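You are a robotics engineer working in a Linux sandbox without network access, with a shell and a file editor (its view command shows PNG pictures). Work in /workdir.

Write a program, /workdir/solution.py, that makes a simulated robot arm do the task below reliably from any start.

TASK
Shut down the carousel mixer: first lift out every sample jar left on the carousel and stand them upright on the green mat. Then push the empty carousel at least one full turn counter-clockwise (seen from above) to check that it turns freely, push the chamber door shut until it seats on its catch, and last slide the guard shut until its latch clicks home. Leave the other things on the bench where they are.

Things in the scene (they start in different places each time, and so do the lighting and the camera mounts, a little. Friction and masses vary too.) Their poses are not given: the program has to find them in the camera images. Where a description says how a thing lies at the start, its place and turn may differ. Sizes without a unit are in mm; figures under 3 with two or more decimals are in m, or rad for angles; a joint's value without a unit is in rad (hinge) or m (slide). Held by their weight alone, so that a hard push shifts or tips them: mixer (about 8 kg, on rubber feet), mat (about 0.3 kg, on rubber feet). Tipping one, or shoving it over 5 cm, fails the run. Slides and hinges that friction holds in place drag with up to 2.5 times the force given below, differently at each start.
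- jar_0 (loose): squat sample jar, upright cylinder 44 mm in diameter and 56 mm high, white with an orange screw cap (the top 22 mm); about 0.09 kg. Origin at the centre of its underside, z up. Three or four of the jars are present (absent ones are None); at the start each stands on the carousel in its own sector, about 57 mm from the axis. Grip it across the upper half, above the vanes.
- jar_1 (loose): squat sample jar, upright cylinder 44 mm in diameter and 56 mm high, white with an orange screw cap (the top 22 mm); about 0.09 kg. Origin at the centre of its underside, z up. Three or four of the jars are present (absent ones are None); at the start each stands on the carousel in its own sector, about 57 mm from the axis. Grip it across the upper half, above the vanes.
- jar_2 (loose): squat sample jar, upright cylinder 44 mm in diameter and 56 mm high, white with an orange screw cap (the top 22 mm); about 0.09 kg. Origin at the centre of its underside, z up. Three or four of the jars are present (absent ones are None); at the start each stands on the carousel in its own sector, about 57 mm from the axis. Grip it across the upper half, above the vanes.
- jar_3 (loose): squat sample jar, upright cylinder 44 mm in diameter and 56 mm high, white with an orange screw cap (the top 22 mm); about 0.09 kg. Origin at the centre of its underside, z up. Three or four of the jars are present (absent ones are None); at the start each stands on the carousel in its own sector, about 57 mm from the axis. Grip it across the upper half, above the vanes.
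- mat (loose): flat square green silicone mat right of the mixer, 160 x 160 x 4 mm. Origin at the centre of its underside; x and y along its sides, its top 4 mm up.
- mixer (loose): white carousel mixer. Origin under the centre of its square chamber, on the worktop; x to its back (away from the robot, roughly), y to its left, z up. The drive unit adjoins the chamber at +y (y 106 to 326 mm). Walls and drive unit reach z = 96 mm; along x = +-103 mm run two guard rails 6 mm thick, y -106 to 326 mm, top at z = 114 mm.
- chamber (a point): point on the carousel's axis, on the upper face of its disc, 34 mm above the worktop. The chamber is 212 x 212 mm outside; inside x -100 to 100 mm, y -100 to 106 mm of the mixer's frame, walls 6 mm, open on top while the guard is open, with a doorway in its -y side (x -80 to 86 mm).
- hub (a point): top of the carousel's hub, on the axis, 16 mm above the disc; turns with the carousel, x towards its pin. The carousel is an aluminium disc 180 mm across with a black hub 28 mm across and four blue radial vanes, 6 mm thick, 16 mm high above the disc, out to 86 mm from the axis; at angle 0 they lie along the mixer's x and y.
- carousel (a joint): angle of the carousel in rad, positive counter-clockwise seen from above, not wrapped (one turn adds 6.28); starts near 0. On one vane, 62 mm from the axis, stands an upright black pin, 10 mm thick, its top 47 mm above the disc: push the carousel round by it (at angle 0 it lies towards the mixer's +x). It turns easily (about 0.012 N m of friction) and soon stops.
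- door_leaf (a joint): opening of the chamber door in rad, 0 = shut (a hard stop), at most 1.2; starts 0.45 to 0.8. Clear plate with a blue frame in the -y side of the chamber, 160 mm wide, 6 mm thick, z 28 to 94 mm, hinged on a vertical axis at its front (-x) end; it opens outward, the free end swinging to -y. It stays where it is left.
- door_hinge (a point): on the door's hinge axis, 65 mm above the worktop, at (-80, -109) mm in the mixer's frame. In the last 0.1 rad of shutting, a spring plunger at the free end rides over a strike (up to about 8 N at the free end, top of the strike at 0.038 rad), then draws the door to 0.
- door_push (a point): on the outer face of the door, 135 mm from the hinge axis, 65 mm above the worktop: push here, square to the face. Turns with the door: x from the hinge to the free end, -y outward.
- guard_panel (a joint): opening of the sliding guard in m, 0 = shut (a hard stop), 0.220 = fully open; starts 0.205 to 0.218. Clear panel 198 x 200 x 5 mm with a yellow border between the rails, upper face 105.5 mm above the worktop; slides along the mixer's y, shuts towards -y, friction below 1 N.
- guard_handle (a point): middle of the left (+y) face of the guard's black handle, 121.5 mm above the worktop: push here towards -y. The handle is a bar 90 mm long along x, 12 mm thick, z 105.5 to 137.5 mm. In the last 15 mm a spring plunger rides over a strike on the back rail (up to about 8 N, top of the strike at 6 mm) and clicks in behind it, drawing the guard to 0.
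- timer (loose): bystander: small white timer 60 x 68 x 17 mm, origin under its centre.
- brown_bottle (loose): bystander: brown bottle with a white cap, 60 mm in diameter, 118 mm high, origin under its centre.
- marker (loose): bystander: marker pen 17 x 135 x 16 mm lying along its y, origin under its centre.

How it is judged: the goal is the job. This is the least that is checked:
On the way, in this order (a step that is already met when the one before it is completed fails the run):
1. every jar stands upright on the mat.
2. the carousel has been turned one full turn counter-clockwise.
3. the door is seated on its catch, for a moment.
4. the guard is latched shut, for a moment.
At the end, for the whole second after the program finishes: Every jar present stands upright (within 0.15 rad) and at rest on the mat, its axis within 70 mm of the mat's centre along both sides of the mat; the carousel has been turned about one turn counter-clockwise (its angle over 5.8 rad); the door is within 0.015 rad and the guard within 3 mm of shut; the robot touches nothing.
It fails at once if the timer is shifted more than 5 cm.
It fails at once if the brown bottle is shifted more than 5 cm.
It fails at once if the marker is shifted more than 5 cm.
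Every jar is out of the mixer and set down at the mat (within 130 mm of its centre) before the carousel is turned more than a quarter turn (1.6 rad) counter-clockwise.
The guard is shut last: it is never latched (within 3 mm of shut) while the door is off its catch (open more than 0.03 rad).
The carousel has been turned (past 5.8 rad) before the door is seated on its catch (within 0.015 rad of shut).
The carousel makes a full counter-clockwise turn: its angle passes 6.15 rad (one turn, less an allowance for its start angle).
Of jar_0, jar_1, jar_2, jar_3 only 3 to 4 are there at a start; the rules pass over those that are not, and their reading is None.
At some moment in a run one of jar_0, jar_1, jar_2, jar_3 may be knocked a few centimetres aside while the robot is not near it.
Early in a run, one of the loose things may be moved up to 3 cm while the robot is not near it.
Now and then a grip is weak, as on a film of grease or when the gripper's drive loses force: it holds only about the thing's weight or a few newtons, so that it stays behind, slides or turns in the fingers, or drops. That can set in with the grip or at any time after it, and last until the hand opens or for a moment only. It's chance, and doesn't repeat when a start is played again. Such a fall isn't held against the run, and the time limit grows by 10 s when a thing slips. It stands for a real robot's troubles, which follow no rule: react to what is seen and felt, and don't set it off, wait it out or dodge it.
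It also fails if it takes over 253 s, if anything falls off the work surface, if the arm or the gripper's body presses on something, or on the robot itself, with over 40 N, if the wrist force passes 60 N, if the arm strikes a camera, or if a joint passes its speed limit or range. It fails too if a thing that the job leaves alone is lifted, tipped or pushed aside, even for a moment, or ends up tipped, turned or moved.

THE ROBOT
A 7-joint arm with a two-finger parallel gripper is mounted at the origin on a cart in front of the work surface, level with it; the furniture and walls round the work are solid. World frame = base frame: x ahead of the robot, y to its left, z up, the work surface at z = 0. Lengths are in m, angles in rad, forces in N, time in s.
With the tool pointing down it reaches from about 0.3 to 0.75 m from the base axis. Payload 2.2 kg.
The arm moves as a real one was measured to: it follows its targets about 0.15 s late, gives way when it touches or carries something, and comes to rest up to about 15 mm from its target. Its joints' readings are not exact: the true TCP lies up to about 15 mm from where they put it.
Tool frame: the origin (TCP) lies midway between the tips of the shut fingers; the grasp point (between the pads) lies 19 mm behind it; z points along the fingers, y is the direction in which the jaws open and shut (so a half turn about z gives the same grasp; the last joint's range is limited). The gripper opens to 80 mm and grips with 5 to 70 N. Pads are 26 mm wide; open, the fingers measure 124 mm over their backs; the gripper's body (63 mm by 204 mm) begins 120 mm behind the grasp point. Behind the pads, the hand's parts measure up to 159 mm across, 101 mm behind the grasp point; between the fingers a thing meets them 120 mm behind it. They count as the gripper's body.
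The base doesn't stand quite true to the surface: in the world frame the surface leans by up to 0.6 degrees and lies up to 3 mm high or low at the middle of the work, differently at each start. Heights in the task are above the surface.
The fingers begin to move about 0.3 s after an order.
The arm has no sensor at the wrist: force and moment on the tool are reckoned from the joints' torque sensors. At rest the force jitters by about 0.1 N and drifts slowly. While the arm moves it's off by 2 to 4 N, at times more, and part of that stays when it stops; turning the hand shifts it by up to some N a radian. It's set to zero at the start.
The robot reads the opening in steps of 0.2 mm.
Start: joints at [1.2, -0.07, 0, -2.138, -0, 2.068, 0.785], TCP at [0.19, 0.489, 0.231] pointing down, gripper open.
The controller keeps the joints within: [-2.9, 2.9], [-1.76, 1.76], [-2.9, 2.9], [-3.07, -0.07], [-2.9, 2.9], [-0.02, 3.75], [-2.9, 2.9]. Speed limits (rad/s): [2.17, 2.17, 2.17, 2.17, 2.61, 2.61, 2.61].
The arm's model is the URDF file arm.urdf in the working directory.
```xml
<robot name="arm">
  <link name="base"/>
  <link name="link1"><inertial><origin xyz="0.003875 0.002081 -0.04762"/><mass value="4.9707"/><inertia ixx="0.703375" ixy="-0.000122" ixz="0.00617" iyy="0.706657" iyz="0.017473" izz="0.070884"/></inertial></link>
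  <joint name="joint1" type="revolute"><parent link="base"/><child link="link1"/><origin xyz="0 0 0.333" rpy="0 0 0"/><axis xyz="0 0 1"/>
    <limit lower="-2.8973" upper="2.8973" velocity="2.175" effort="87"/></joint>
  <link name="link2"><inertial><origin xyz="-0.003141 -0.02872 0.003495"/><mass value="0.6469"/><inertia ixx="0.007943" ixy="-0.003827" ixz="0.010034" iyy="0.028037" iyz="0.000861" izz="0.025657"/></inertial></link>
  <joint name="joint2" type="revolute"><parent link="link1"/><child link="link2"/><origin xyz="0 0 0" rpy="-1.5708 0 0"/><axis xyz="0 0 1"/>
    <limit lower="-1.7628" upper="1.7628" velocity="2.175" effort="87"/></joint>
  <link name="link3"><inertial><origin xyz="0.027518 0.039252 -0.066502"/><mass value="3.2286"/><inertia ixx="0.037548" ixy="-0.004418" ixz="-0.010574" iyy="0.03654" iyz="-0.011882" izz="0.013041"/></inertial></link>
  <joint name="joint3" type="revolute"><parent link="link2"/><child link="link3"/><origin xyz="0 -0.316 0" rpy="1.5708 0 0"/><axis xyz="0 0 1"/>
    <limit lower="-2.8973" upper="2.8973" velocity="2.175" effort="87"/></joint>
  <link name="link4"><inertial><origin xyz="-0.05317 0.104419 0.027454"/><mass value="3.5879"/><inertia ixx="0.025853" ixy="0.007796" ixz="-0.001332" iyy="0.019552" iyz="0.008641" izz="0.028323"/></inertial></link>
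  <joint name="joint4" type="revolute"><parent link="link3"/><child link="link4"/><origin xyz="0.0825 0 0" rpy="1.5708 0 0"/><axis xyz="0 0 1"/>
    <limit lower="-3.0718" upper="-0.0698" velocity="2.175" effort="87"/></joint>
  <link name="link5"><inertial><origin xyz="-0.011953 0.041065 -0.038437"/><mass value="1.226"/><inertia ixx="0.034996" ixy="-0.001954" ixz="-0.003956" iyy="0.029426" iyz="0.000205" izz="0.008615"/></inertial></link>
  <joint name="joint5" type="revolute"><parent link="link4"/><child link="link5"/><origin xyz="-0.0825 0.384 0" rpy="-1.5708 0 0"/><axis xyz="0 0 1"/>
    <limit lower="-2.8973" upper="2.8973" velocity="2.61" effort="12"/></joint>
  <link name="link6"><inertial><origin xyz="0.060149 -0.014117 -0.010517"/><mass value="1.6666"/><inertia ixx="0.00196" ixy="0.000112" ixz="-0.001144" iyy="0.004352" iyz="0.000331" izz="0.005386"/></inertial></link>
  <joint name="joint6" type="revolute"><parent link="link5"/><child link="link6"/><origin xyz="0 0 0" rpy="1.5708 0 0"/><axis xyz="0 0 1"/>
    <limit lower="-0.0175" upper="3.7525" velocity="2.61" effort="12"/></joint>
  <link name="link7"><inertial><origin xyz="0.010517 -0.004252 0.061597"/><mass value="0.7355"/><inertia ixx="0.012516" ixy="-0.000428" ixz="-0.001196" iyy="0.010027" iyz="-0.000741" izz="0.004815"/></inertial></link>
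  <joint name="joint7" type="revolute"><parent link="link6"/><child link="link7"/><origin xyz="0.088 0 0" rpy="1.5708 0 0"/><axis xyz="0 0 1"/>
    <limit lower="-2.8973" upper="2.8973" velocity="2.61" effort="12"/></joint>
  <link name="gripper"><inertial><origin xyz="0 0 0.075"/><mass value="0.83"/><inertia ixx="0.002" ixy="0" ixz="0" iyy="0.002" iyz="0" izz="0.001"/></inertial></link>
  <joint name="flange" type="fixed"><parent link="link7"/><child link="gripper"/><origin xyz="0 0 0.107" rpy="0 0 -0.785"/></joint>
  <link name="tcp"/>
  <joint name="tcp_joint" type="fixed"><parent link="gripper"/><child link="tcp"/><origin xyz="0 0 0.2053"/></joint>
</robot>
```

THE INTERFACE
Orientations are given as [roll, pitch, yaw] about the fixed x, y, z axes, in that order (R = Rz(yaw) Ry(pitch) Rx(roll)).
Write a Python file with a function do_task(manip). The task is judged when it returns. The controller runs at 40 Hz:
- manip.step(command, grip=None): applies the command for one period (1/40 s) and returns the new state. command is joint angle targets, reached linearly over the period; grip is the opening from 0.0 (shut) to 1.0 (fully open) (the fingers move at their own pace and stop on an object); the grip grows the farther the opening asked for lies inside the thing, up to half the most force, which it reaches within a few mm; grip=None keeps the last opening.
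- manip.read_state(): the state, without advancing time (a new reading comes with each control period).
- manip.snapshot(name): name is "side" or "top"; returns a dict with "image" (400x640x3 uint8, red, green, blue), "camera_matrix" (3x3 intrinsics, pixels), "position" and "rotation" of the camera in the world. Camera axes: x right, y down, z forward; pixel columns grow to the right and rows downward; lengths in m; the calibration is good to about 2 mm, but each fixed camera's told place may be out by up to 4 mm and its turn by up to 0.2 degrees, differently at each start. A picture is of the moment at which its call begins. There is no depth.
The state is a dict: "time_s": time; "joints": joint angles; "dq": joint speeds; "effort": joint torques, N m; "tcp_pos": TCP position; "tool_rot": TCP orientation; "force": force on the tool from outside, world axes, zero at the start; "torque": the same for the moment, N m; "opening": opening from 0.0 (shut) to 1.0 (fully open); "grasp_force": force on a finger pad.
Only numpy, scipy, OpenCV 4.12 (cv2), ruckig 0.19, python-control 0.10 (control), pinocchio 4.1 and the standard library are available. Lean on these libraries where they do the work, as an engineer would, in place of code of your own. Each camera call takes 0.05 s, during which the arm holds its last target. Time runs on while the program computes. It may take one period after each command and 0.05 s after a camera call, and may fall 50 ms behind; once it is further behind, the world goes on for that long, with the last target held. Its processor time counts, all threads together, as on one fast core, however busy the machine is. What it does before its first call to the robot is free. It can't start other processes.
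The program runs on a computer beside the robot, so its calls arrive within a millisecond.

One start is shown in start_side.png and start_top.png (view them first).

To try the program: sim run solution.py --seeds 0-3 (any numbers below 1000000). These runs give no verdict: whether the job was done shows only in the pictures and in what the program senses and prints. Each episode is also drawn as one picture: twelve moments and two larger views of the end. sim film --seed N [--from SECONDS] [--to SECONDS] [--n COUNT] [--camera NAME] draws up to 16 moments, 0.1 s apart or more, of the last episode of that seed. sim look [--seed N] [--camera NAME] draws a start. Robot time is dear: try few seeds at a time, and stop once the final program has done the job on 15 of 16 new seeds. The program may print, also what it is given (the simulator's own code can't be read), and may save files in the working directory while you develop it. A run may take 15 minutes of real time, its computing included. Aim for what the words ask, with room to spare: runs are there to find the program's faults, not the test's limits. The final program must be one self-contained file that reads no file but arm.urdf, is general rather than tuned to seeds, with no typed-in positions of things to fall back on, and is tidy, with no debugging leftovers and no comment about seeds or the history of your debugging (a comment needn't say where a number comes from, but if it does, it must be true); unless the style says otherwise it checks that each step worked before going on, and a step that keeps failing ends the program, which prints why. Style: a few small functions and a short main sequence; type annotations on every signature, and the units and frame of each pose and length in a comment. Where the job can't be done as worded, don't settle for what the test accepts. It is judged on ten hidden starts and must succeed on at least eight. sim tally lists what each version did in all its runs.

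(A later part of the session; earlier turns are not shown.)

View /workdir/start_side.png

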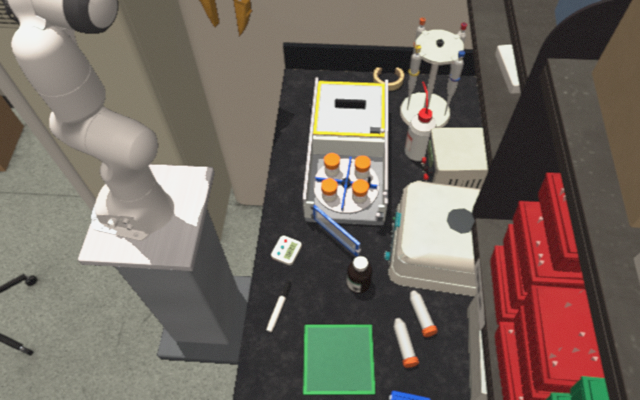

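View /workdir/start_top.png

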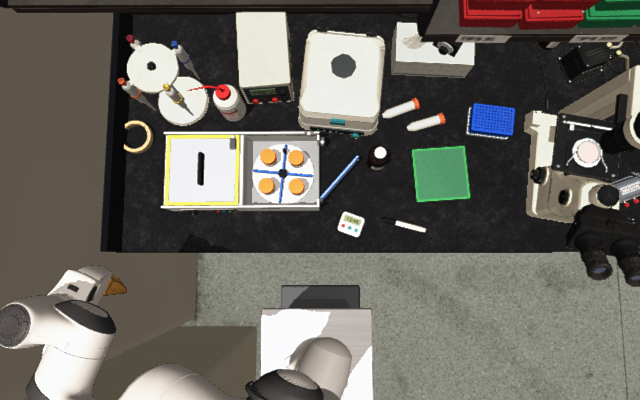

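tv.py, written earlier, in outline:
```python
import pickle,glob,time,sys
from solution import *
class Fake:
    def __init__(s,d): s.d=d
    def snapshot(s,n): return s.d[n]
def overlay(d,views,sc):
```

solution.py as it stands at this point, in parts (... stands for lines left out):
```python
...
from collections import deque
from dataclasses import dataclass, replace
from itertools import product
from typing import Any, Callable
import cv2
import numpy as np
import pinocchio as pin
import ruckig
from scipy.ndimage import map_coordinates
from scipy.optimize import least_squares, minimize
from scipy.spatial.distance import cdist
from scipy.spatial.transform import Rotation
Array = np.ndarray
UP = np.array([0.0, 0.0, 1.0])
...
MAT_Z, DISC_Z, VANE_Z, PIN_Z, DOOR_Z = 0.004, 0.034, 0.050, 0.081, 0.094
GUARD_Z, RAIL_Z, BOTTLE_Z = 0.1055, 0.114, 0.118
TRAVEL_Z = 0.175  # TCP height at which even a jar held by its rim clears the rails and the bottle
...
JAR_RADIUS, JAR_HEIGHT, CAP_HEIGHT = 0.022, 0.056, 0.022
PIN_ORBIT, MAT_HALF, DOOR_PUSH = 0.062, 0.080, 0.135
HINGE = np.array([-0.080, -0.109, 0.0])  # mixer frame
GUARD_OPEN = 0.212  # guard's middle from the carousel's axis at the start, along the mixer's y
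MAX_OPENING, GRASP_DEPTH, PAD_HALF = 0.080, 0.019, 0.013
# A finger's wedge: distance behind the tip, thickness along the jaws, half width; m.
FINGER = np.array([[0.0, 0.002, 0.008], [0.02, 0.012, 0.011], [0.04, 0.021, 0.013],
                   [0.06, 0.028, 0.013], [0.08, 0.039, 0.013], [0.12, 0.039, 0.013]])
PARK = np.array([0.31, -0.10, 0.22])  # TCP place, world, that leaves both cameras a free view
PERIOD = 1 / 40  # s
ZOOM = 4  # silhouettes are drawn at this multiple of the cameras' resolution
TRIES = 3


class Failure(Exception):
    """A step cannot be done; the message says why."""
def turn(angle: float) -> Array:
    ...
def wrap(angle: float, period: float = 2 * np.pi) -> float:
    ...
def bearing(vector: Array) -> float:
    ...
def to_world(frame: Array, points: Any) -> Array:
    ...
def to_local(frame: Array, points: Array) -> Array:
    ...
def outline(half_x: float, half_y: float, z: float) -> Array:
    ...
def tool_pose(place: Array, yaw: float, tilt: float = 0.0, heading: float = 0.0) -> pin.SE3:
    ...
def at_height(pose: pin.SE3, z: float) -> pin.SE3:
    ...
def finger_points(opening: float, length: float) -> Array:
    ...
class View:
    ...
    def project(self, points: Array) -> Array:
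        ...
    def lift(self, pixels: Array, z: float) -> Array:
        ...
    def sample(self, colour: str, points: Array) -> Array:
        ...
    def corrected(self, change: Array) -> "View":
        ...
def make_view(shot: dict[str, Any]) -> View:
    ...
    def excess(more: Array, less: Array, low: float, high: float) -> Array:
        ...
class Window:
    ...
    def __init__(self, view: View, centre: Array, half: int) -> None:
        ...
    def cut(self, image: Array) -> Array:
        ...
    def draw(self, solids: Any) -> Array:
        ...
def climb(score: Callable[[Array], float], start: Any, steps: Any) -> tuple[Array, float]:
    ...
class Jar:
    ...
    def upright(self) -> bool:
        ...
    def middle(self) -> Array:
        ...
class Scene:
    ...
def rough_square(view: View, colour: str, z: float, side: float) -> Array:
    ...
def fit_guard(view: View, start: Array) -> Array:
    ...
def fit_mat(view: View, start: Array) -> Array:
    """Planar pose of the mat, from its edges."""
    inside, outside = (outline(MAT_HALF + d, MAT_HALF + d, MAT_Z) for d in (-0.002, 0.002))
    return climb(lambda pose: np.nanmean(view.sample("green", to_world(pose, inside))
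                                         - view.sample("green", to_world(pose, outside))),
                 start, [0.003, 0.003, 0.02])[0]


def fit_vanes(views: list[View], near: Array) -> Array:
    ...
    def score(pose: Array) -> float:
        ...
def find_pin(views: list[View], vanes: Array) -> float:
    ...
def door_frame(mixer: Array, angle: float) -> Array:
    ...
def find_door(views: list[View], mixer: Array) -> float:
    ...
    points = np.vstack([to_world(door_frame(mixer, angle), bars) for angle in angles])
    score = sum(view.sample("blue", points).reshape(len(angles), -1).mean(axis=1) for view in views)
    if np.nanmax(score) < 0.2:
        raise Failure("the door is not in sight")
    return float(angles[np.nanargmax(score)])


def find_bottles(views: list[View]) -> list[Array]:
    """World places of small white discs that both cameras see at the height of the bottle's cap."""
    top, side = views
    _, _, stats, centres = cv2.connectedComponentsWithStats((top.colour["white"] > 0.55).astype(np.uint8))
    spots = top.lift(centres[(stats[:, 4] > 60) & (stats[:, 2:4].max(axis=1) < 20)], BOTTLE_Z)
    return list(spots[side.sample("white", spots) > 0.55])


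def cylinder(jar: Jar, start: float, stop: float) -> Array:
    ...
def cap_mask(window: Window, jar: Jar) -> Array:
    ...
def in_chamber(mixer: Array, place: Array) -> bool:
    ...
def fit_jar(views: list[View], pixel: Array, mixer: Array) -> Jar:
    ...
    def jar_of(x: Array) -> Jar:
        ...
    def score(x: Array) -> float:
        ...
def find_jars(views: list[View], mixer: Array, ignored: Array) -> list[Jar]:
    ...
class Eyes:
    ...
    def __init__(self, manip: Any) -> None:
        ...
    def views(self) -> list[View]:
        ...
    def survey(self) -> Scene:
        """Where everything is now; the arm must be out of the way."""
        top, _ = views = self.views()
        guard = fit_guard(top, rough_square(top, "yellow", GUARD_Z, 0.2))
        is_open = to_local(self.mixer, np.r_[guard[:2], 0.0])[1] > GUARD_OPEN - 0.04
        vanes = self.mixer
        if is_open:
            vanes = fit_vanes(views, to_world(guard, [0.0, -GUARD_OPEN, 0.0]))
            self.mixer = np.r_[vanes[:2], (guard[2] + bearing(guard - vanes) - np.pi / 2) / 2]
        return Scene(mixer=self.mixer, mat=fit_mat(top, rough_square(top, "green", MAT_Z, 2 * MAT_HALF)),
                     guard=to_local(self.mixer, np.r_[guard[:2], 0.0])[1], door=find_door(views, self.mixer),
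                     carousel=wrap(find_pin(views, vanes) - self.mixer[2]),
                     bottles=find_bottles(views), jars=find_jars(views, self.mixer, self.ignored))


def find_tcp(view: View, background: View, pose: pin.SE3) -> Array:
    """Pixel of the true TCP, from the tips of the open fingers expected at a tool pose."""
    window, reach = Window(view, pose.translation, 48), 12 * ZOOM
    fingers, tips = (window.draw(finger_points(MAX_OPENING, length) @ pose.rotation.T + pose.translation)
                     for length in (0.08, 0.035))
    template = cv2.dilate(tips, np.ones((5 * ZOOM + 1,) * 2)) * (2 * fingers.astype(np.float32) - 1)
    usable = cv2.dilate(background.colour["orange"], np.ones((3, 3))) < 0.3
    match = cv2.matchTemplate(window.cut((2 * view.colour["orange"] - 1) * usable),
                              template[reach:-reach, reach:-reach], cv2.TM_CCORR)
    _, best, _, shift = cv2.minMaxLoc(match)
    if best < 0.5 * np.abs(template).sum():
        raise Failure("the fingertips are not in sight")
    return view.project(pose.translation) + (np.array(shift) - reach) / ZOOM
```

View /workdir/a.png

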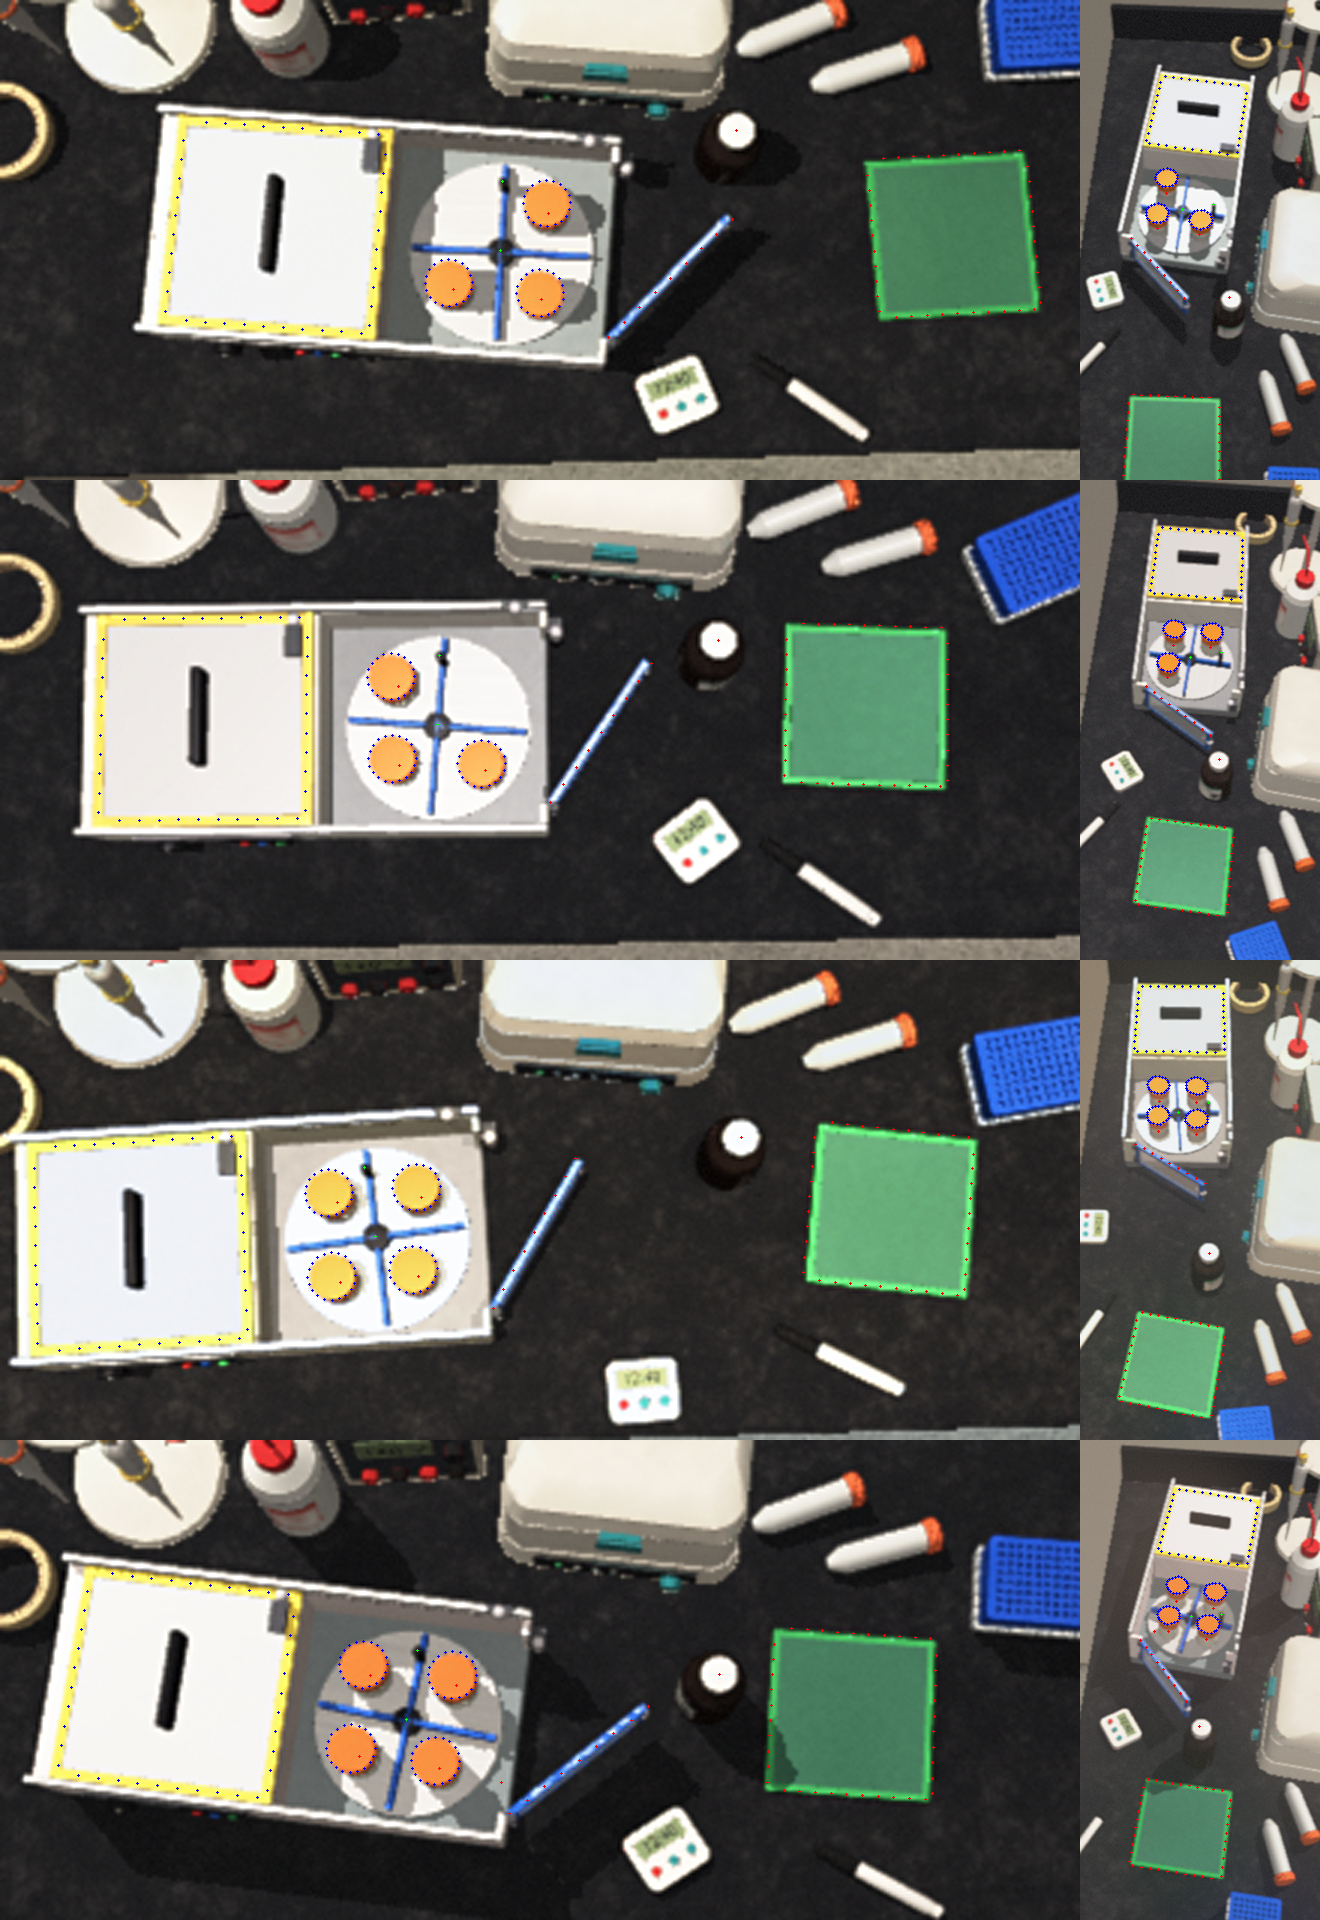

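```bash
cd /workdir; cat > tv2.py <<'E'
from tv import *
ims=[]
for i,f in enumerate(sorted(glob.glob('data/s_*.pkl'))):
    d=pickle.load(open(f,'rb'));top,side=make_view(d['top']),make_view(d['side'])
    g=fit_guard(top,rough_square(top,'yellow',GUARD_Z,.2));m=fit_mat(top,rough_square(top,'green',MAT_Z,.16));ax=to_world(g,[0,-.212,0]);v=fit_vanes([top],ax)
    print(i,np.round((fit_guard(side,g)-g)*1e3,1),np.round((fit_vanes([side],ax)-v)*1e3,1)[:2],np.round((fit_mat(side,m)-m)*1e3,1))
    if i in(3,8,9,11):
        ims.append(np.hstack([cv2.resize(x,None,fx=1.5,fy=1.5) for x in[d['side']['image'][40:400,260:440,::-1]/255]+[np.dstack([side.colour[c] for c in cs])[40:400,260:440] for cs in(('blue','green','orange'),('yellow',)*3)]]))
cv2.imwrite('a.png',(np.vstack([np.hstack(ims[:2]),np.hstack(ims[2:])])*255).astype('u1'))
E
python tv2.py
```

View /workdir/a.png

```text
0 [-7.3  6.3  3.5] [-6.1  7.1] [-4.  -1.4  0.3]
1 [-2.9  4.7  5.9] [-1.   6.1] [-3.4  5.2  7.8]
2 [ 2.8 -1.3  9.9] [2.3 0.5] [  2.    0.2 -12.8]
3 [ 4.9 -7.1 -1.6] [ 4.8 -6.1] [ 4.   3.6 -0.6]
4 [0.1 0.7 5.7] [1.4 1.9] [ 5.8 -6.4  0.5]
5 [ 3.6  6.  -2.5] [2.3 6.9] [ 0.9  0.3 -4.9]
6 [-3.   3.7  6.5] [-1.   3.7] [ 0.2 -2.8 -1.2]
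7 [-4.9  2.6  2.3] [-3.9  5.4] [-4.  -0.1  2.3]
8 [ 1.  -5.6 -0. ] [ 1.4 -2.4] [ 1.3 -9.9  1.3]
9 [-10.8   1.1   5.1] [-9.6  3.4] [5.2 0.5 3.9]
10 [6.1 1.8 3.4] [6.9 3.9] [ 4.   0.8 -4.3]
11 [-3.7  7.2 -1. ] [-3.  8.] [ 3.7 -0.5  1.7]
```

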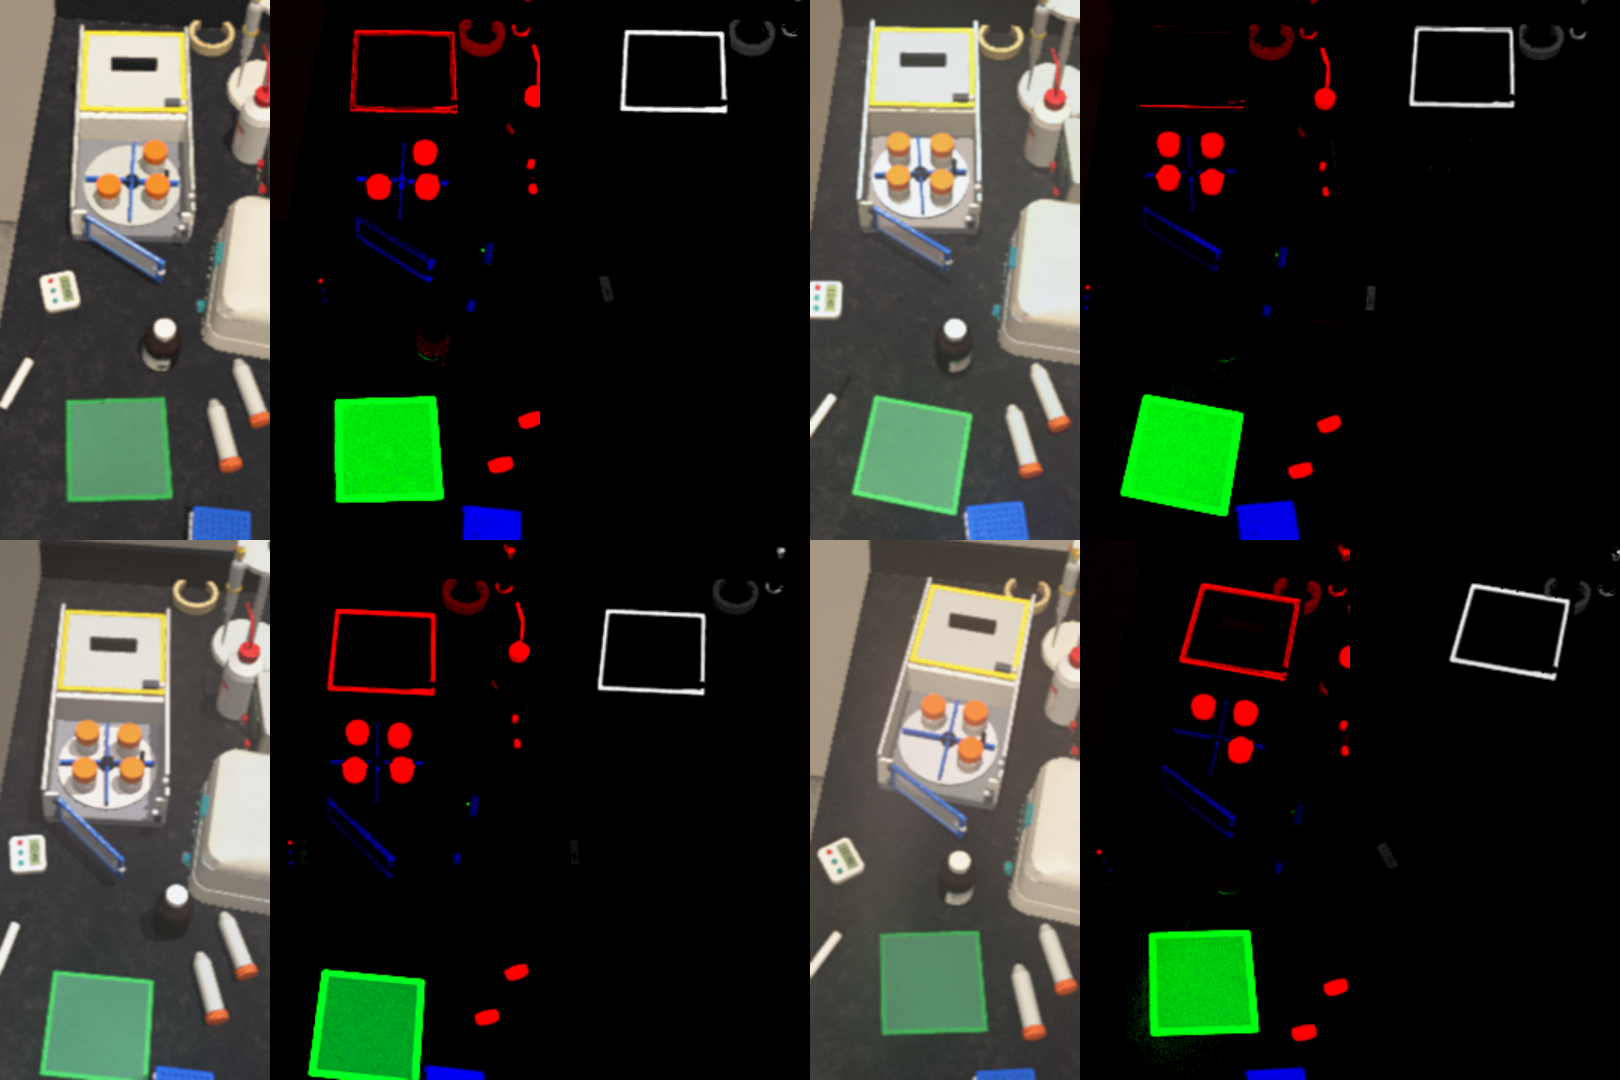

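```bash
cd /workdir; python - <<'E'
s=open('solution.py').read()
s=s.replace('''    inside, outside = (outline(MAT_HALF + d, MAT_HALF + d, MAT_Z) for d in (-0.002, 0.002))
''','''    inside, outside = (np.vstack([outline(half, half, MAT_Z) for half in MAT_HALF + way * EDGE_BAND])
                       for way in (-1, 1))
''').replace('''TRIES = 3
''','''EDGE_BAND = np.arange(0.001, 0.012, 0.002)  # distances from an edge at which colour is compared, m
TRIES = 3
''')
s=s.replace('''def find_bottles(views: list[View]) -> list[Array]:
    """World places of small white discs that both cameras see at the height of the bottle's cap."""''','''def find_bottles(views: list[View], mixer: Array) -> list[Array]:
    """World places of small white discs outside the chamber, at the height of the bottle's cap."""''')
s=s.replace('''    return list(spots[side.sample("white", spots) > 0.55])''','''    return [spot for spot in spots[side.sample("white", spots) > 0.55] if not in_chamber(mixer, spot)]''')
s=s.replace("find_bottles(views),","find_bottles(views, self.mixer),\n                    ")
s+='''

# ---------------------------------------------------------------- the arm

class Arm:
    """Moves the TCP along paths in the world, making up for the joints' lag, friction and offsets."""

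    LAG = 7  # periods by which the joints follow their targets

    def __init__(self, manip: Any) -> None:
        self.manip, self.state = manip, manip.read_state()
        self.model = pin.buildModelFromUrdf("arm.urdf")
        self.data, self.tcp = self.model.createData(), self.model.getFrameId("tcp")
        self.error = np.zeros(10)  # of the joint readings (rad) and of the base's place (world, m)
        self.integral = np.zeros(7)
        self.forces = deque([self.state["force"]], maxlen=4)
        self.opening = MAX_OPENING  # as ordered, m
        self.give_way()

    def give_way(self) -> None:
        """Make the present joint angles the target."""
        self.targets = deque([np.array(self.state["joints"])] * self.LAG, maxlen=self.LAG)

    def forward(self, joints: Array, error: Array) -> pin.SE3:
        """Tool pose for joint readings, given the arm's errors."""
        pin.framesForwardKinematics(self.model, self.data, joints + error[:7])
        pose = self.data.oMf[self.tcp]
        return pin.SE3(pose.rotation, pose.translation + error[7:])

    def inverse(self, goal: pin.SE3) -> Array:
        """Joint angles for a tool pose near the last target, with the elbow kept upright."""
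        joints = self.targets[-1].copy()
        for _ in range(3):
            pose = self.forward(joints, self.error)
            miss = np.r_[goal.translation - pose.translation, pin.log3(goal.rotation @ pose.rotation.T)]
            jacobian = pin.computeFrameJacobian(self.model, self.data, joints + self.error[:7], self.tcp,
                                                pin.LOCAL_WORLD_ALIGNED)
            joints += np.linalg.solve(np.vstack([jacobian, np.eye(7)[2]]), np.r_[miss, -0.02 * joints[2]])
        if np.any((joints < self.model.lowerPositionLimit + 0.05)
                  | (joints > self.model.upperPositionLimit - 0.05)):
            raise Failure(f"the place {goal.translation.round(3)} is out of the arm's reach")
        return joints

    @property
    def pose(self) -> pin.SE3:
        """Measured tool pose."""
        return self.forward(self.state["joints"], self.error)

    @property
    def target(self) -> pin.SE3:
        """Tool pose last asked for."""
        return self.forward(self.targets[-1], self.error)

    @property
    def holding(self) -> bool:
        """Whether the fingers are stopped by something as wide as a jar."""
        return 0.034 < self.state["opening"] * MAX_OPENING < 0.060

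    def step(self, joints: Array) -> None:
        """One period towards the joint target, with friction feed-forward and bounded PI feedback."""
        speed = (joints - self.targets[-1]) / PERIOD
        miss = np.clip(self.targets[0] - self.state["joints"], -0.03, 0.03)
        self.integral = np.clip(self.integral + 3.0 * PERIOD * miss, -0.03, 0.03)
        self.targets.append(joints)
        command = joints + 0.012 * np.tanh(speed / 0.03) + 0.8 * miss + self.integral
        self.state = self.manip.step(command, self.opening / MAX_OPENING)
        self.forces.append(self.state["force"])

    def wait(self, seconds: float) -> None:
        """Hold the target."""
        for _ in range(round(seconds / PERIOD)):
            self.step(self.targets[-1])

    def set_jaws(self, opening: float) -> None:
        """Order an opening (m) and wait until the fingers have had time to get there."""
        travel = abs(self.state["opening"] * MAX_OPENING - opening)
        self.opening = opening
        self.wait(0.4 + travel / 0.09)

    def follow(self, path: Callable[[float], pin.SE3], seconds: float, limit: float) -> bool:
        """Run path(0..1) at a pace of `seconds`; False if a force change of `limit` N stopped it."""
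        timing, wanted, out = ruckig.Ruckig(1, PERIOD), ruckig.InputParameter(1), ruckig.OutputParameter(1)
        pace = 1 / max(seconds, 0.1)
        wanted.current_position, wanted.target_position = [0.0], [1.0]
        wanted.max_velocity, wanted.max_acceleration, wanted.max_jerk = [pace], [3 * pace], [20 * pace]
        rest_force, settling = np.mean(self.forces, axis=0), self.LAG + 3
        while settling:
            settling -= timing.update(wanted, out) == ruckig.Result.Finished
            out.pass_to_input(wanted)
            joints = self.inverse(path(out.new_position[0]))
            if np.abs(joints - self.targets[-1]).max() > 1.9 * PERIOD:
                raise Failure("the path would turn a joint too fast")
            self.step(joints)
            if np.linalg.norm(np.mean(self.forces, axis=0) - rest_force) > limit:
                self.give_way()
                return False
        return True

    def move(self, goal: pin.SE3, speed: float = 0.3, limit: float = 30.0) -> bool:
        """Move straight to a tool pose at `speed` m/s; False if stopped by a force of `limit` N."""
        start = self.target
        shift = goal.translation - start.translation
        # Tilt and spin are interpolated apart, so that the last joint never goes the long way round.
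        (tilt, yaw), (goal_tilt, goal_yaw) = split(start.rotation), split(goal.rotation)

        def path(s: float) -> pin.SE3:
            rotation = pin.exp3(tilt + s * (goal_tilt - tilt)) @ pin.rpy.rpyToMatrix(
                np.pi, 0.0, yaw + s * (goal_yaw - yaw))
            return pin.SE3(rotation, start.translation + s * shift)

        seconds = np.linalg.norm([np.linalg.norm(shift) / speed, (goal_yaw - yaw) / 1.2,
                                  np.linalg.norm(goal_tilt - tilt) / 0.5])
        return self.follow(path, seconds, limit)

    def rise(self, speed: float = 0.2) -> None:
        """Go straight up to the travel height."""
        for _ in range(TRIES):
            if self.target.translation[2] > TRAVEL_Z - 0.005 or self.move(at_height(self.target, TRAVEL_Z), speed):
                return
        raise Failure("the hand is caught on something")

    def travel(self, goal: pin.SE3, speed: float = 0.3) -> None:
        """Go over everything on the bench to a tool pose, or to above it if it is low."""
        self.rise()
        if not self.move(at_height(goal, max(goal.translation[2], TRAVEL_Z)), speed):
            raise Failure("the arm ran into something")


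def split(rotation: Array) -> tuple[Array, float]:
    """A tool orientation as a tilt from pointing down (rotation vector) and a yaw in the wrist's range."""
    tilt = Rotation.align_vectors([rotation[:, 2]], [-UP])[0]
    return tilt.as_rotvec(), MID_YAW + wrap(bearing(tilt.inv().apply(rotation[:, 0].copy())) - MID_YAW)


def calibrate(arm: Arm, eyes: Eyes, scene: Scene) -> None:
    """Show the fingertips to both cameras over the work, and fit the arm's errors to what is seen."""
    backgrounds, sightings = eyes.views(), []
    for frame, place in ((scene.mixer, [-0.03, 0.19, 0.18]), (scene.mixer, [-0.03, -0.22, 0.18]),
                         (scene.mat, [0.0, 0.0, 0.18])):
        arm.travel(tool_pose(to_world(frame, place), 0.0, tilt=0.6))
        arm.wait(0.3)
        for view, background in zip(eyes.views(), backgrounds):
            pixel = find_tcp(view, background, arm.pose)
            if pixel is not None:
                sightings.append((view, arm.state["joints"], pixel))
    if len(sightings) < 4:
        raise Failure("the fingertips are not in sight")

    def misses(error: Array) -> Array:
        return np.ravel([view.project(arm.forward(joints, error).translation) - pixel
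                         for view, joints, pixel in sightings])

    arm.error = least_squares(lambda x: np.r_[misses(x) / 0.4, x / 0.006], np.zeros(10)).x
    if np.abs(misses(arm.error)).max() > 2.5:
        raise Failure("the sightings of the fingertips disagree")


def look(arm: Arm, eyes: Eyes) -> Scene:
    """Park the arm and survey the bench."""
    arm.travel(tool_pose(PARK, MID_YAW))
    return eyes.survey()


# ---------------------------------------------------------------- the jars

def obstacles(scene: Scene, without: Jar | None = None) -> Array:
    """What the fingers must miss, as upright posts: rows of x, y, top, radius; world, m."""
    posts = [np.c_[to_world(scene.mixer, outline(0.103, 0.109, RAIL_Z)), np.full(120, 0.003)],
             np.r_[to_world(scene.mixer + [0, 0, scene.carousel], [PIN_ORBIT, 0.0, PIN_Z]), 0.005]]
    door = door_frame(scene.mixer, scene.door)
    posts += [np.r_[to_world(door, [x, 0.0, DOOR_Z]), 0.005] for x in np.linspace(0.0, 0.165, 24)]
    posts += [np.r_[cap, 0.030] for cap in scene.bottles]
    posts += [np.r_[jar.cap - back * jar.axis + JAR_RADIUS * UP / 2, JAR_RADIUS + 0.005 * (not jar.upright)]
              for jar in scene.jars if jar is not without for back in (0.0, 0.03)]
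    return np.vstack(posts)


def clearance(points: Array, posts: Array) -> float:
    """Least sideways gap (m) between world points and the posts that reach up to them."""
    gaps = cdist(points[:, :2], posts[:, :2]) - posts[:, 3]
    return float(gaps[points[:, 2:] < posts[:, 2] + 0.012].min(initial=1.0))


def hand_clearance(pose: pin.SE3, opening: float, posts: Array) -> float:
    """Clearance of the fingers and of the gripper's body at a tool pose, m."""
    points = np.vstack([*finger_points(opening, 0.12), outline(0.032, 0.102, -0.139)[::3]])
    return clearance(points @ pose.rotation.T + pose.translation, posts)


def wrist_yaw(yaw: float) -> float:
    """Of a yaw and its half turn, which grip alike, the one nearer the middle of the wrist's range."""
    return MID_YAW + wrap(yaw - MID_YAW, np.pi)


def plan_grasp(scene: Scene, jar: Jar) -> tuple[pin.SE3, float]:
    """Tool pose and opening (m) with the most room for gripping the jar."""
    posts = obstacles(scene, without=jar)
    if jar.upright:
        floor = DISC_Z if in_chamber(scene.mixer, jar.cap) else 0.0
        place = np.r_[jar.cap[:2], max(jar.cap[2] - 0.021, floor + 0.024)]
        poses = [tool_pose(place, wrist_yaw(yaw)) for yaw in np.arange(24) * np.pi / 24]
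    else:
        heading = bearing(-jar.axis)
        place = np.r_[jar.middle[:2], max(jar.middle[2] - 0.011, 0.012)]
        poses = [tool_pose(place, wrist_yaw(heading))]
        leaning = tool_pose(place - 0.011 * jar.axis, 0.0, np.pi / 4, heading)
        if abs(wrap(heading - bearing(place))) < 0.4 and hand_clearance(leaning, 0.064, posts) > 0.005:
            poses = [leaning]

    def room(grasp: tuple[pin.SE3, float]) -> float:
        gap = hand_clearance(*grasp, posts)
        return min(gap, grasp[1] / 2 - JAR_RADIUS) + 0.1 * min(gap, 0.03)

    return max(product(poses, (0.056, 0.064, 0.072)), key=room)


def plan_release(scene: Scene, jar: Jar, grasp: pin.SE3) -> pin.SE3:
    """Tool pose that sets the gripped jar down on a free spot of the mat.

    A lying jar gripped from above is laid down with its cap towards the robot. From there it is
    gripped with the hand leaning 45 degrees, and half a turn of the wrist stands it up.
    """
    posts = obstacles(scene, without=jar)
    held = grasp.actInv(jar.middle)  # the jar's middle, tool frame
    heading, leaning = bearing(scene.mat), grasp.rotation[2, 2] > -0.9
    if jar.upright:
        hands = [tool_pose(np.zeros(3), wrist_yaw(scene.mat[2] + k * np.pi / 4)) for k in (2, 1, 3, 0)]
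    elif leaning:
        hands = [tool_pose(np.zeros(3), np.pi, np.pi / 4, heading)]
    else:
        hands = [tool_pose(np.zeros(3), heading + np.pi * (grasp.rotation[:, 0] @ jar.axis > 0))]
    stands = jar.upright or leaning
    height, radius = (JAR_HEIGHT / 2, JAR_RADIUS) if stands else (JAR_RADIUS, 0.034)
    best, best_worth = grasp, -np.inf
    for (rank, hand), x, y in product(enumerate(hands), SPOTS, SPOTS):
        middle = to_world(scene.mat, [x, y, MAT_Z + height])
        pose = pin.SE3(hand.rotation, middle - hand.rotation @ held)
        room = min(hand_clearance(pose, RELEASE_OPENING, posts), clearance(middle[None], posts) - radius)
        # Enough room comes first; then the corners, far ones first, or for a lying jar the near side.
        liking = 0.01 * x - np.hypot(abs(x) - SLOT, abs(y) - SLOT) if stands else -x - 0.5 * abs(y)
        worth = 20 * min(room, 0.009) + liking - 0.002 * rank
        if worth > best_worth and room > 0:
            best, best_worth = pose, worth
    if best is grasp:
        raise Failure("there is no free spot on the mat")
    return best


def pick(arm: Arm, grasp: pin.SE3, opening: float) -> bool:
    """Come down on a jar and grip it; False if the fingers met something or closed on nothing."""
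    arm.opening = opening
    arm.travel(grasp)
    arm.move(at_height(grasp, grasp.translation[2] + 0.055), 0.15)
    arm.wait(0.2)
    if not arm.move(grasp, 0.06, limit=10.0):
        return False
    arm.opening = 0.0
    arm.wait(1.0)
    return arm.holding


def put(arm: Arm, release: pin.SE3) -> bool:
    """Carry the jar over, lower it until it is felt to rest, and let go; False if it was lost."""
    arm.rise(0.12)
    if arm.holding:
        arm.travel(release, 0.22)
    if arm.holding:
        arm.move(at_height(release, release.translation[2] + 0.03), 0.15, limit=12.0)
    if not arm.holding:
        return False
    arm.wait(0.2)
    arm.move(at_height(release, release.translation[2] - 0.008), 0.025, limit=6.0)
    arm.set_jaws(RELEASE_OPENING)
    return True


def is_placed(scene: Scene, jar: Jar) -> bool:
    """Whether the jar stands on the mat, well inside its edge."""
    return jar.upright and jar.cap[2] < 0.07 and np.abs(to_local(scene.mat, jar.cap)[:2]).max() < 0.058


def clear_jars(arm: Arm, eyes: Eyes, scene: Scene, count: int) -> Scene:
    """Move jars until all `count` of them are seen standing on the mat."""
    for _ in range(count + 2 * TRIES):
        if len(scene.jars) < count:
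            scene = look(arm, eyes)
        astray = [jar for jar in scene.jars if not is_placed(scene, jar)]
        if not astray:
            if len(scene.jars) < count:
                raise Failure(f"only {len(scene.jars)} of the {count} jars are in sight")
            return scene
        jar = max(astray, key=lambda j: (not in_chamber(scene.mixer, j.cap), not j.upright, j.cap[0]))
        grasp, opening = plan_grasp(scene, jar)
        release = plan_release(scene, jar, grasp)
        if not (pick(arm, grasp, opening) and put(arm, release)):
            print("a jar was missed or slipped; looking again")
            arm.set_jaws(opening)
        scene = look(arm, eyes)
    raise Failure("the jars could not all be stood on the mat")


# ---------------------------------------------------------------- carousel, door and guard

def push(arm: Arm, path: Callable[[float], pin.SE3], seconds: float, limit: float) -> None:
    """Lower the shut fingers to the start of a path, and follow it up to a force of `limit` N."""
    arm.opening = 0.0
    arm.travel(path(0.0))
    if arm.move(path(0.0), 0.08, limit=10.0):
        arm.wait(0.2)
        arm.follow(path, seconds, limit)
        start, here = path(0.0).translation, arm.target
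        arm.wait(0.2)


def turn_carousel(arm: Arm, eyes: Eyes, scene: Scene) -> Scene:
    """Push the pin round in legs of little over half a turn, measuring each, to past a full turn."""
    angle = scene.carousel
    goal = max(angle, 0.0) + 2 * np.pi + 0.15
    for _ in range(2 + TRIES):
        start, sweep, mixer = angle - 0.65, min(goal - angle + 0.6, 3.9), scene.mixer

        def circle(s: float) -> pin.SE3:
            place = to_world(mixer + [0, 0, start + s * sweep], [PIN_ORBIT, 0.0, VANE_Z + 0.011])
            return tool_pose(place, mixer[2])

        push(arm, circle, sweep / 0.8, limit=15.0)
        scene = look(arm, eyes)
        angle += np.pi - 0.8 + wrap(scene.carousel - angle - np.pi + 0.8)
        if angle > goal:
            return scene
    raise Failure(f"the carousel does not turn freely: it got to {angle:.2f} rad")


def shut_door(arm: Arm, eyes: Eyes, scene: Scene) -> Scene:
    """Push square on the door, following its swing, until it is seen seated."""
    for _ in range(TRIES):
        mixer, start, posts = scene.mixer, scene.door, obstacles(scene)

        def swing(s: float, reach: float) -> pin.SE3:
            """The push starts `reach` m from the hinge, clear of the door, and ends pressed in."""
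            door = door_frame(mixer, start * (1 - s))
            gap = np.interp(s, [0.0, 0.25, 0.8, 1.0], [0.016, 0.0, 0.0, -0.012])
            place = [reach + min(1.5 * s, 1.0) * (DOOR_PUSH - reach), -0.003 - PAD_HALF - gap, 0.058]
            return tool_pose(to_world(door, place), door[2] + np.pi / 2)

        reach = max(np.arange(DOOR_PUSH, 0.06, -0.01), key=lambda r: min(
            hand_clearance(swing(0.0, r), 0.0, posts[posts[:, 3] > 0.02]), 0.025))
        push(arm, lambda s: swing(s, reach), 4.0, limit=22.0)
        scene = look(arm, eyes)
        if scene.door < 0.03:
            return scene
    raise Failure(f"the door does not seat: it is open by {scene.door:.2f} rad")


def shut_guard(arm: Arm, eyes: Eyes, scene: Scene) -> Scene:
    """Push the guard by its handle until it is seen latched."""
    for _ in range(TRIES):
        mixer, start = scene.mixer, scene.guard + 0.02

        def slide(s: float) -> pin.SE3:
            along = np.interp(s, [0.0, 0.65, 1.0], [start, min(start, 0.03), -0.012])
            return tool_pose(to_world(mixer, [0.0, along + 0.006 + PAD_HALF, GUARD_Z + 0.011]),
                             mixer[2] + np.pi / 2)

        push(arm, slide, 5.0, limit=22.0)
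        scene = look(arm, eyes)
        if scene.guard < 0.004:
            return scene
    raise Failure(f"the guard does not latch: it is open by {scene.guard * 1000:.0f} mm")


def do_task(manip: Any) -> None:
    """The whole job. The jars are checked again after each step, as one may be knocked aside."""
    try:
        arm, eyes = Arm(manip), Eyes(manip)
        scene = eyes.survey()
        count = len(scene.jars)
        if count < 3:
            raise Failure(f"only {count} jars are in sight")
        calibrate(arm, eyes, scene)
        scene = clear_jars(arm, eyes, look(arm, eyes), count)
        for step in (turn_carousel, shut_door, shut_guard):
            scene = clear_jars(arm, eyes, step(arm, eyes, scene), count)
        print(f"done: {count} jars on the mat, carousel turned, door and guard shut")
    except Failure as failure:
        print(f"stopped: {failure}")
'''
s=s.replace('''        start, here = path(0.0).translation, arm.target
        arm.wait(0.2)
''','''        arm.wait(0.2)
        arm.give_way()
''')
s=s.replace('''PERIOD = 1 / 40''','''MID_YAW = 0.8  # tool yaw near the middle of the last joint's range, rad
RELEASE_OPENING = 0.058  # m
SLOT = 0.039  # jars go to (+-SLOT, +-SLOT) in the mat frame, or else to the nearest free of SPOTS; m
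SPOTS = np.array([-0.048, -SLOT, -0.026, -0.013, 0.0, 0.013, 0.026, SLOT, 0.048])
PERIOD = 1 / 40''')
s=s.replace('''pose: pin.SE3) -> Array:
    """Pixel of the true TCP, from the tips of the open fingers expected at a tool pose."""''','''pose: pin.SE3) -> Array | None:
    """Pixel of the true TCP, from the open fingers expected at a tool pose; None if they are hidden."""''').replace('''        raise Failure("the fingertips are not in sight")
    return view''','''        return None
    return view''')
open('solution.py','w').write(s)
E
python tv2.py; python tv.py | grep -v '^ '
cat > mkdev.py <<'E'
# builds dev.py = solution + logging harness (+ optional extra file)
import sys
s=open('solution.py').read()+'''
import pickle as _pk,time as _t,traceback as _tb
_L=dict(steps=[],surveys=[],cal=[]);_do=do_task;_A=[]
def _r(x,n=3): return np.round(np.array(x,float),n).tolist()
_step=Arm.step
def _s(self,j):
    _step(self,j)
    if not _A:_A.append(self)
    _L['steps'].append((self.state,self.forward(self.targets[0],self.error).translation.copy(),self.pose.translation.copy()))
Arm.step=_s
_sv=Eyes.survey
def _v(self):
    sc=_sv(self);m=self.manip;t=m.read_state()['time_s']
    _L['surveys'].append((t,dict(m.last),self.side_change))
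    print(f't={t:.1f} mix{_r(sc.mixer)} g={sc.guard*1e3:.1f} d={sc.door:.3f} c={sc.carousel:.2f}',' '.join(('C' if in_chamber(sc.mixer,j.cap) else 'M')+('' if j.upright else 'LYING%.1f'%bearing(j.axis))+str([int(v) for v in np.round(1e3*to_local(sc.mixer if in_chamber(sc.mixer,j.cap) else sc.mat,j.cap))]).replace(' ','') for j in sc.jars))
    return sc
Eyes.survey=_v
_ft=find_tcp
def find_tcp(v,b,p):
    r=_ft(v,b,p);_L['cal'].append((_M.last.copy(),v.position,v.rotation,p.homogeneous,r,_A[0].state['joints']));return r
_cal=calibrate
def calibrate(a,e,s):
    _cal(a,e,s);R=[]
    for sh,pos,rot,P,r,q in _L['cal']:
        K=sh['top' if pos[1]>-.3 else 'side']['camera_matrix'];v=View({},K,pos,rot)
        R.append(None if r is None else _r(v.project(a.forward(q,a.error).translation)-r,1))
    print(' cal',[_r((a.forward(c[5],a.error).translation-c[3][:3,3])*1e3,1) for c in _L['cal'][::2]],'res',R)
_fo=Arm.follow
def _f(self,path,sec,limit):
    r=_fo(self,path,sec,limit)
    if not r: print('   stop t=%.1f lim %g'%(self.state['time_s'],limit),'short',_r((self.pose.translation-path(1.).translation)*1e3,1))
    return r
Arm.follow=_f
class _Man:
    def __init__(s,m): s.m=m;s.last={};s.step=m.step;s.read_state=m.read_state
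    def snapshot(s,n): s.last[n]=s.m.snapshot(n);return s.last[n]
def do_task(m):
    global _M
    _M=_Man(m)
    try: _do(_M)
    except Exception: print(_tb.format_exc())
    fn='data/r_%d.pkl'%(_t.time_ns()//1000%10**10);_pk.dump(_L,open(fn,'wb'));print(fn)
'''
if len(sys.argv)>1: s+=open(sys.argv[1]).read()
open('dev.py','w').write(s)
E
python mkdev.py; time sim run dev.py --seeds 0
```

```text
0 [-7.3  6.3  3.5] [-6.1  7.1] [-5.   2.8 -0.4]
1 [-2.9  4.7  5.9] [-1.   6.1] [1.2 3.9 0.4]
2 [ 2.8 -1.3  9.9] [2.3 0.5] [ 0.8  0.6 -4.2]
3 [ 4.9 -7.1 -1.6] [ 4.8 -6.1] [ 5.1 -7.9 11. ]
4 [0.1 0.7 5.7] [1.4 1.9] [ 4.3 -1.5  1.7]
5 [ 3.6  6.  -2.5] [2.3 6.9] [ 1.3  5.2 -4.3]
6 [-3.   3.7  6.5] [-1.   3.7] [ 1.7 -1.1 14.2]
7 [-4.9  2.6  2.3] [-3.9  5.4] [-4.4 -0.1  3. ]
8 [ 1.  -5.6 -0. ] [ 1.4 -2.4] [ 2.5 -5.6  1.6]
9 [-10.8   1.1   5.1] [-9.6  3.4] [-8.2  3.5  3.3]
10 [6.1 1.8 3.4] [6.9 3.9] [ 8.   0.3 -0.3]
11 [-3.7  7.2 -1. ] [-3.  8.] [-0.3  3.5  1.3]
0.23 0.29 [ 1.7  0.8 -3.5 -2.1 -1.7 -3.2] [ 0.523  0.131 -0.119] [ 0.547 -0.302  0.155] g 0.2136 d 0.760 c 0.061 [[0.577, -0.147, 0.118]]
0.35 0.28 [-0.7 -2.  -0.7 -1.5  1.7 -5.1] [ 0.52   0.044 -0.103] [ 0.528 -0.403  0.032] g 0.2067 d 0.739 c 0.020 [[0.615, -0.18, 0.118]]
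0.29 0.26 [-0.1 -2.   1.5  0.6 -0.2  2.9] [ 0.522  0.107 -0.004] [ 0.542 -0.314 -0.045] g 0.2107 d 0.634 c -0.080 [[0.587, -0.158, 0.118]]
0.22 0.22 [-2.1  5.6 -3.7  2.2  2.4  0.1] [0.514 0.129 0.067] [ 0.53  -0.354  0.124] g 0.2145 d 0.616 c -0.038 [[0.588, -0.194, 0.118]]
0.21 0.22 [-2.2  2.3 -3.4 -0.3  3.2 -5.4] [ 0.515  0.101 -0.108] [ 0.507 -0.334  0.198] g 0.2148 d 0.592 c 0.021 [[0.6, -0.175, 0.118]]
0.22 0.25 [-0.4 -2.8 -0.  -1.8 -0.3  3. ] [ 0.546  0.141 -0.045] [ 0.559 -0.292 -0.223] g 0.2140 d 0.697 c 0.096 [[0.593, -0.147, 0.118]]
0.24 0.22 [-1.   3.6 -5.6 -1.4  2.1 -5.6] [ 0.517  0.081 -0.065] [ 0.507 -0.415  0.074] g 0.2091 d 0.616 c -0.091 [[0.564, -0.209, 0.118]]
0.26 0.25 [ 1.8  2.2 -4.4 -1.  -2.  -0.4] [ 0.512  0.127 -0.073] [ 0.542 -0.34  -0.102] g 0.2053 d 0.784 c -0.040 [[0.581, -0.173, 0.118]]
0.21 0.25 [-1.2  3.6 -3.5  1.8  1.5 -1.6] [0.508 0.154 0.037] [ 0.527 -0.354 -0.131] g 0.2102 d 0.607 c 0.072 [[0.582, -0.19, 0.118], [0.182, -0.203, 0.118]]
0.39 0.24 [ 3.2 -3.9  2.3 -0.2 -3.  -4. ] [0.509 0.064 0.035] [ 0.534 -0.397 -0.004] g 0.2158 d 0.790 c 0.046 [[0.638, -0.218, 0.118]]
0.23 0.23 [-3.5  1.1 -2.8 -0.7  4.2 -1.8] [ 0.508  0.136 -0.113] [ 0.525 -0.293 -0.063] g 0.2043 d 0.790 c -0.073 [[0.543, -0.152, 0.118]]
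0.22 0.21 [-0.5  0.5 -3.9 -2.4  0.7 -4.7] [ 0.53   0.126 -0.092] [ 0.548 -0.308  0.165] g 0.2136 d 0.511 c 0.001 [[0.569, -0.152, 0.118]]
knob [ 0.819 -0.079  0.157]
lid front [ 0.7   -0.067  0.098]
pipette [0.714 0.36  0.291]
wash [0.747 0.252 0.156]
seed 0: ran (6.08 s, 0.36 s of it while the program computed)
  peaks (forces smoothed over 0.04 s; joint_speed as a share of its limit): {'wrist_N': 3.5, 'joint_speed': 0.62}
  printed:
    t=0.5 mix[0.523, 0.131, -0.118] g=213.7 d=0.760 c=0.06 C[36,43,79] C[41,-40,79] C[-41,-45,79] C[-43,43,80]
    stopped: the path would turn a joint too fast
    data/r_8691917848.pkl
seed 0 drawn, picture: /workdir/pics/film_14_0.png
1 run

real	0m27.006s
user	0m0.020s
sys	0m0.020s
```

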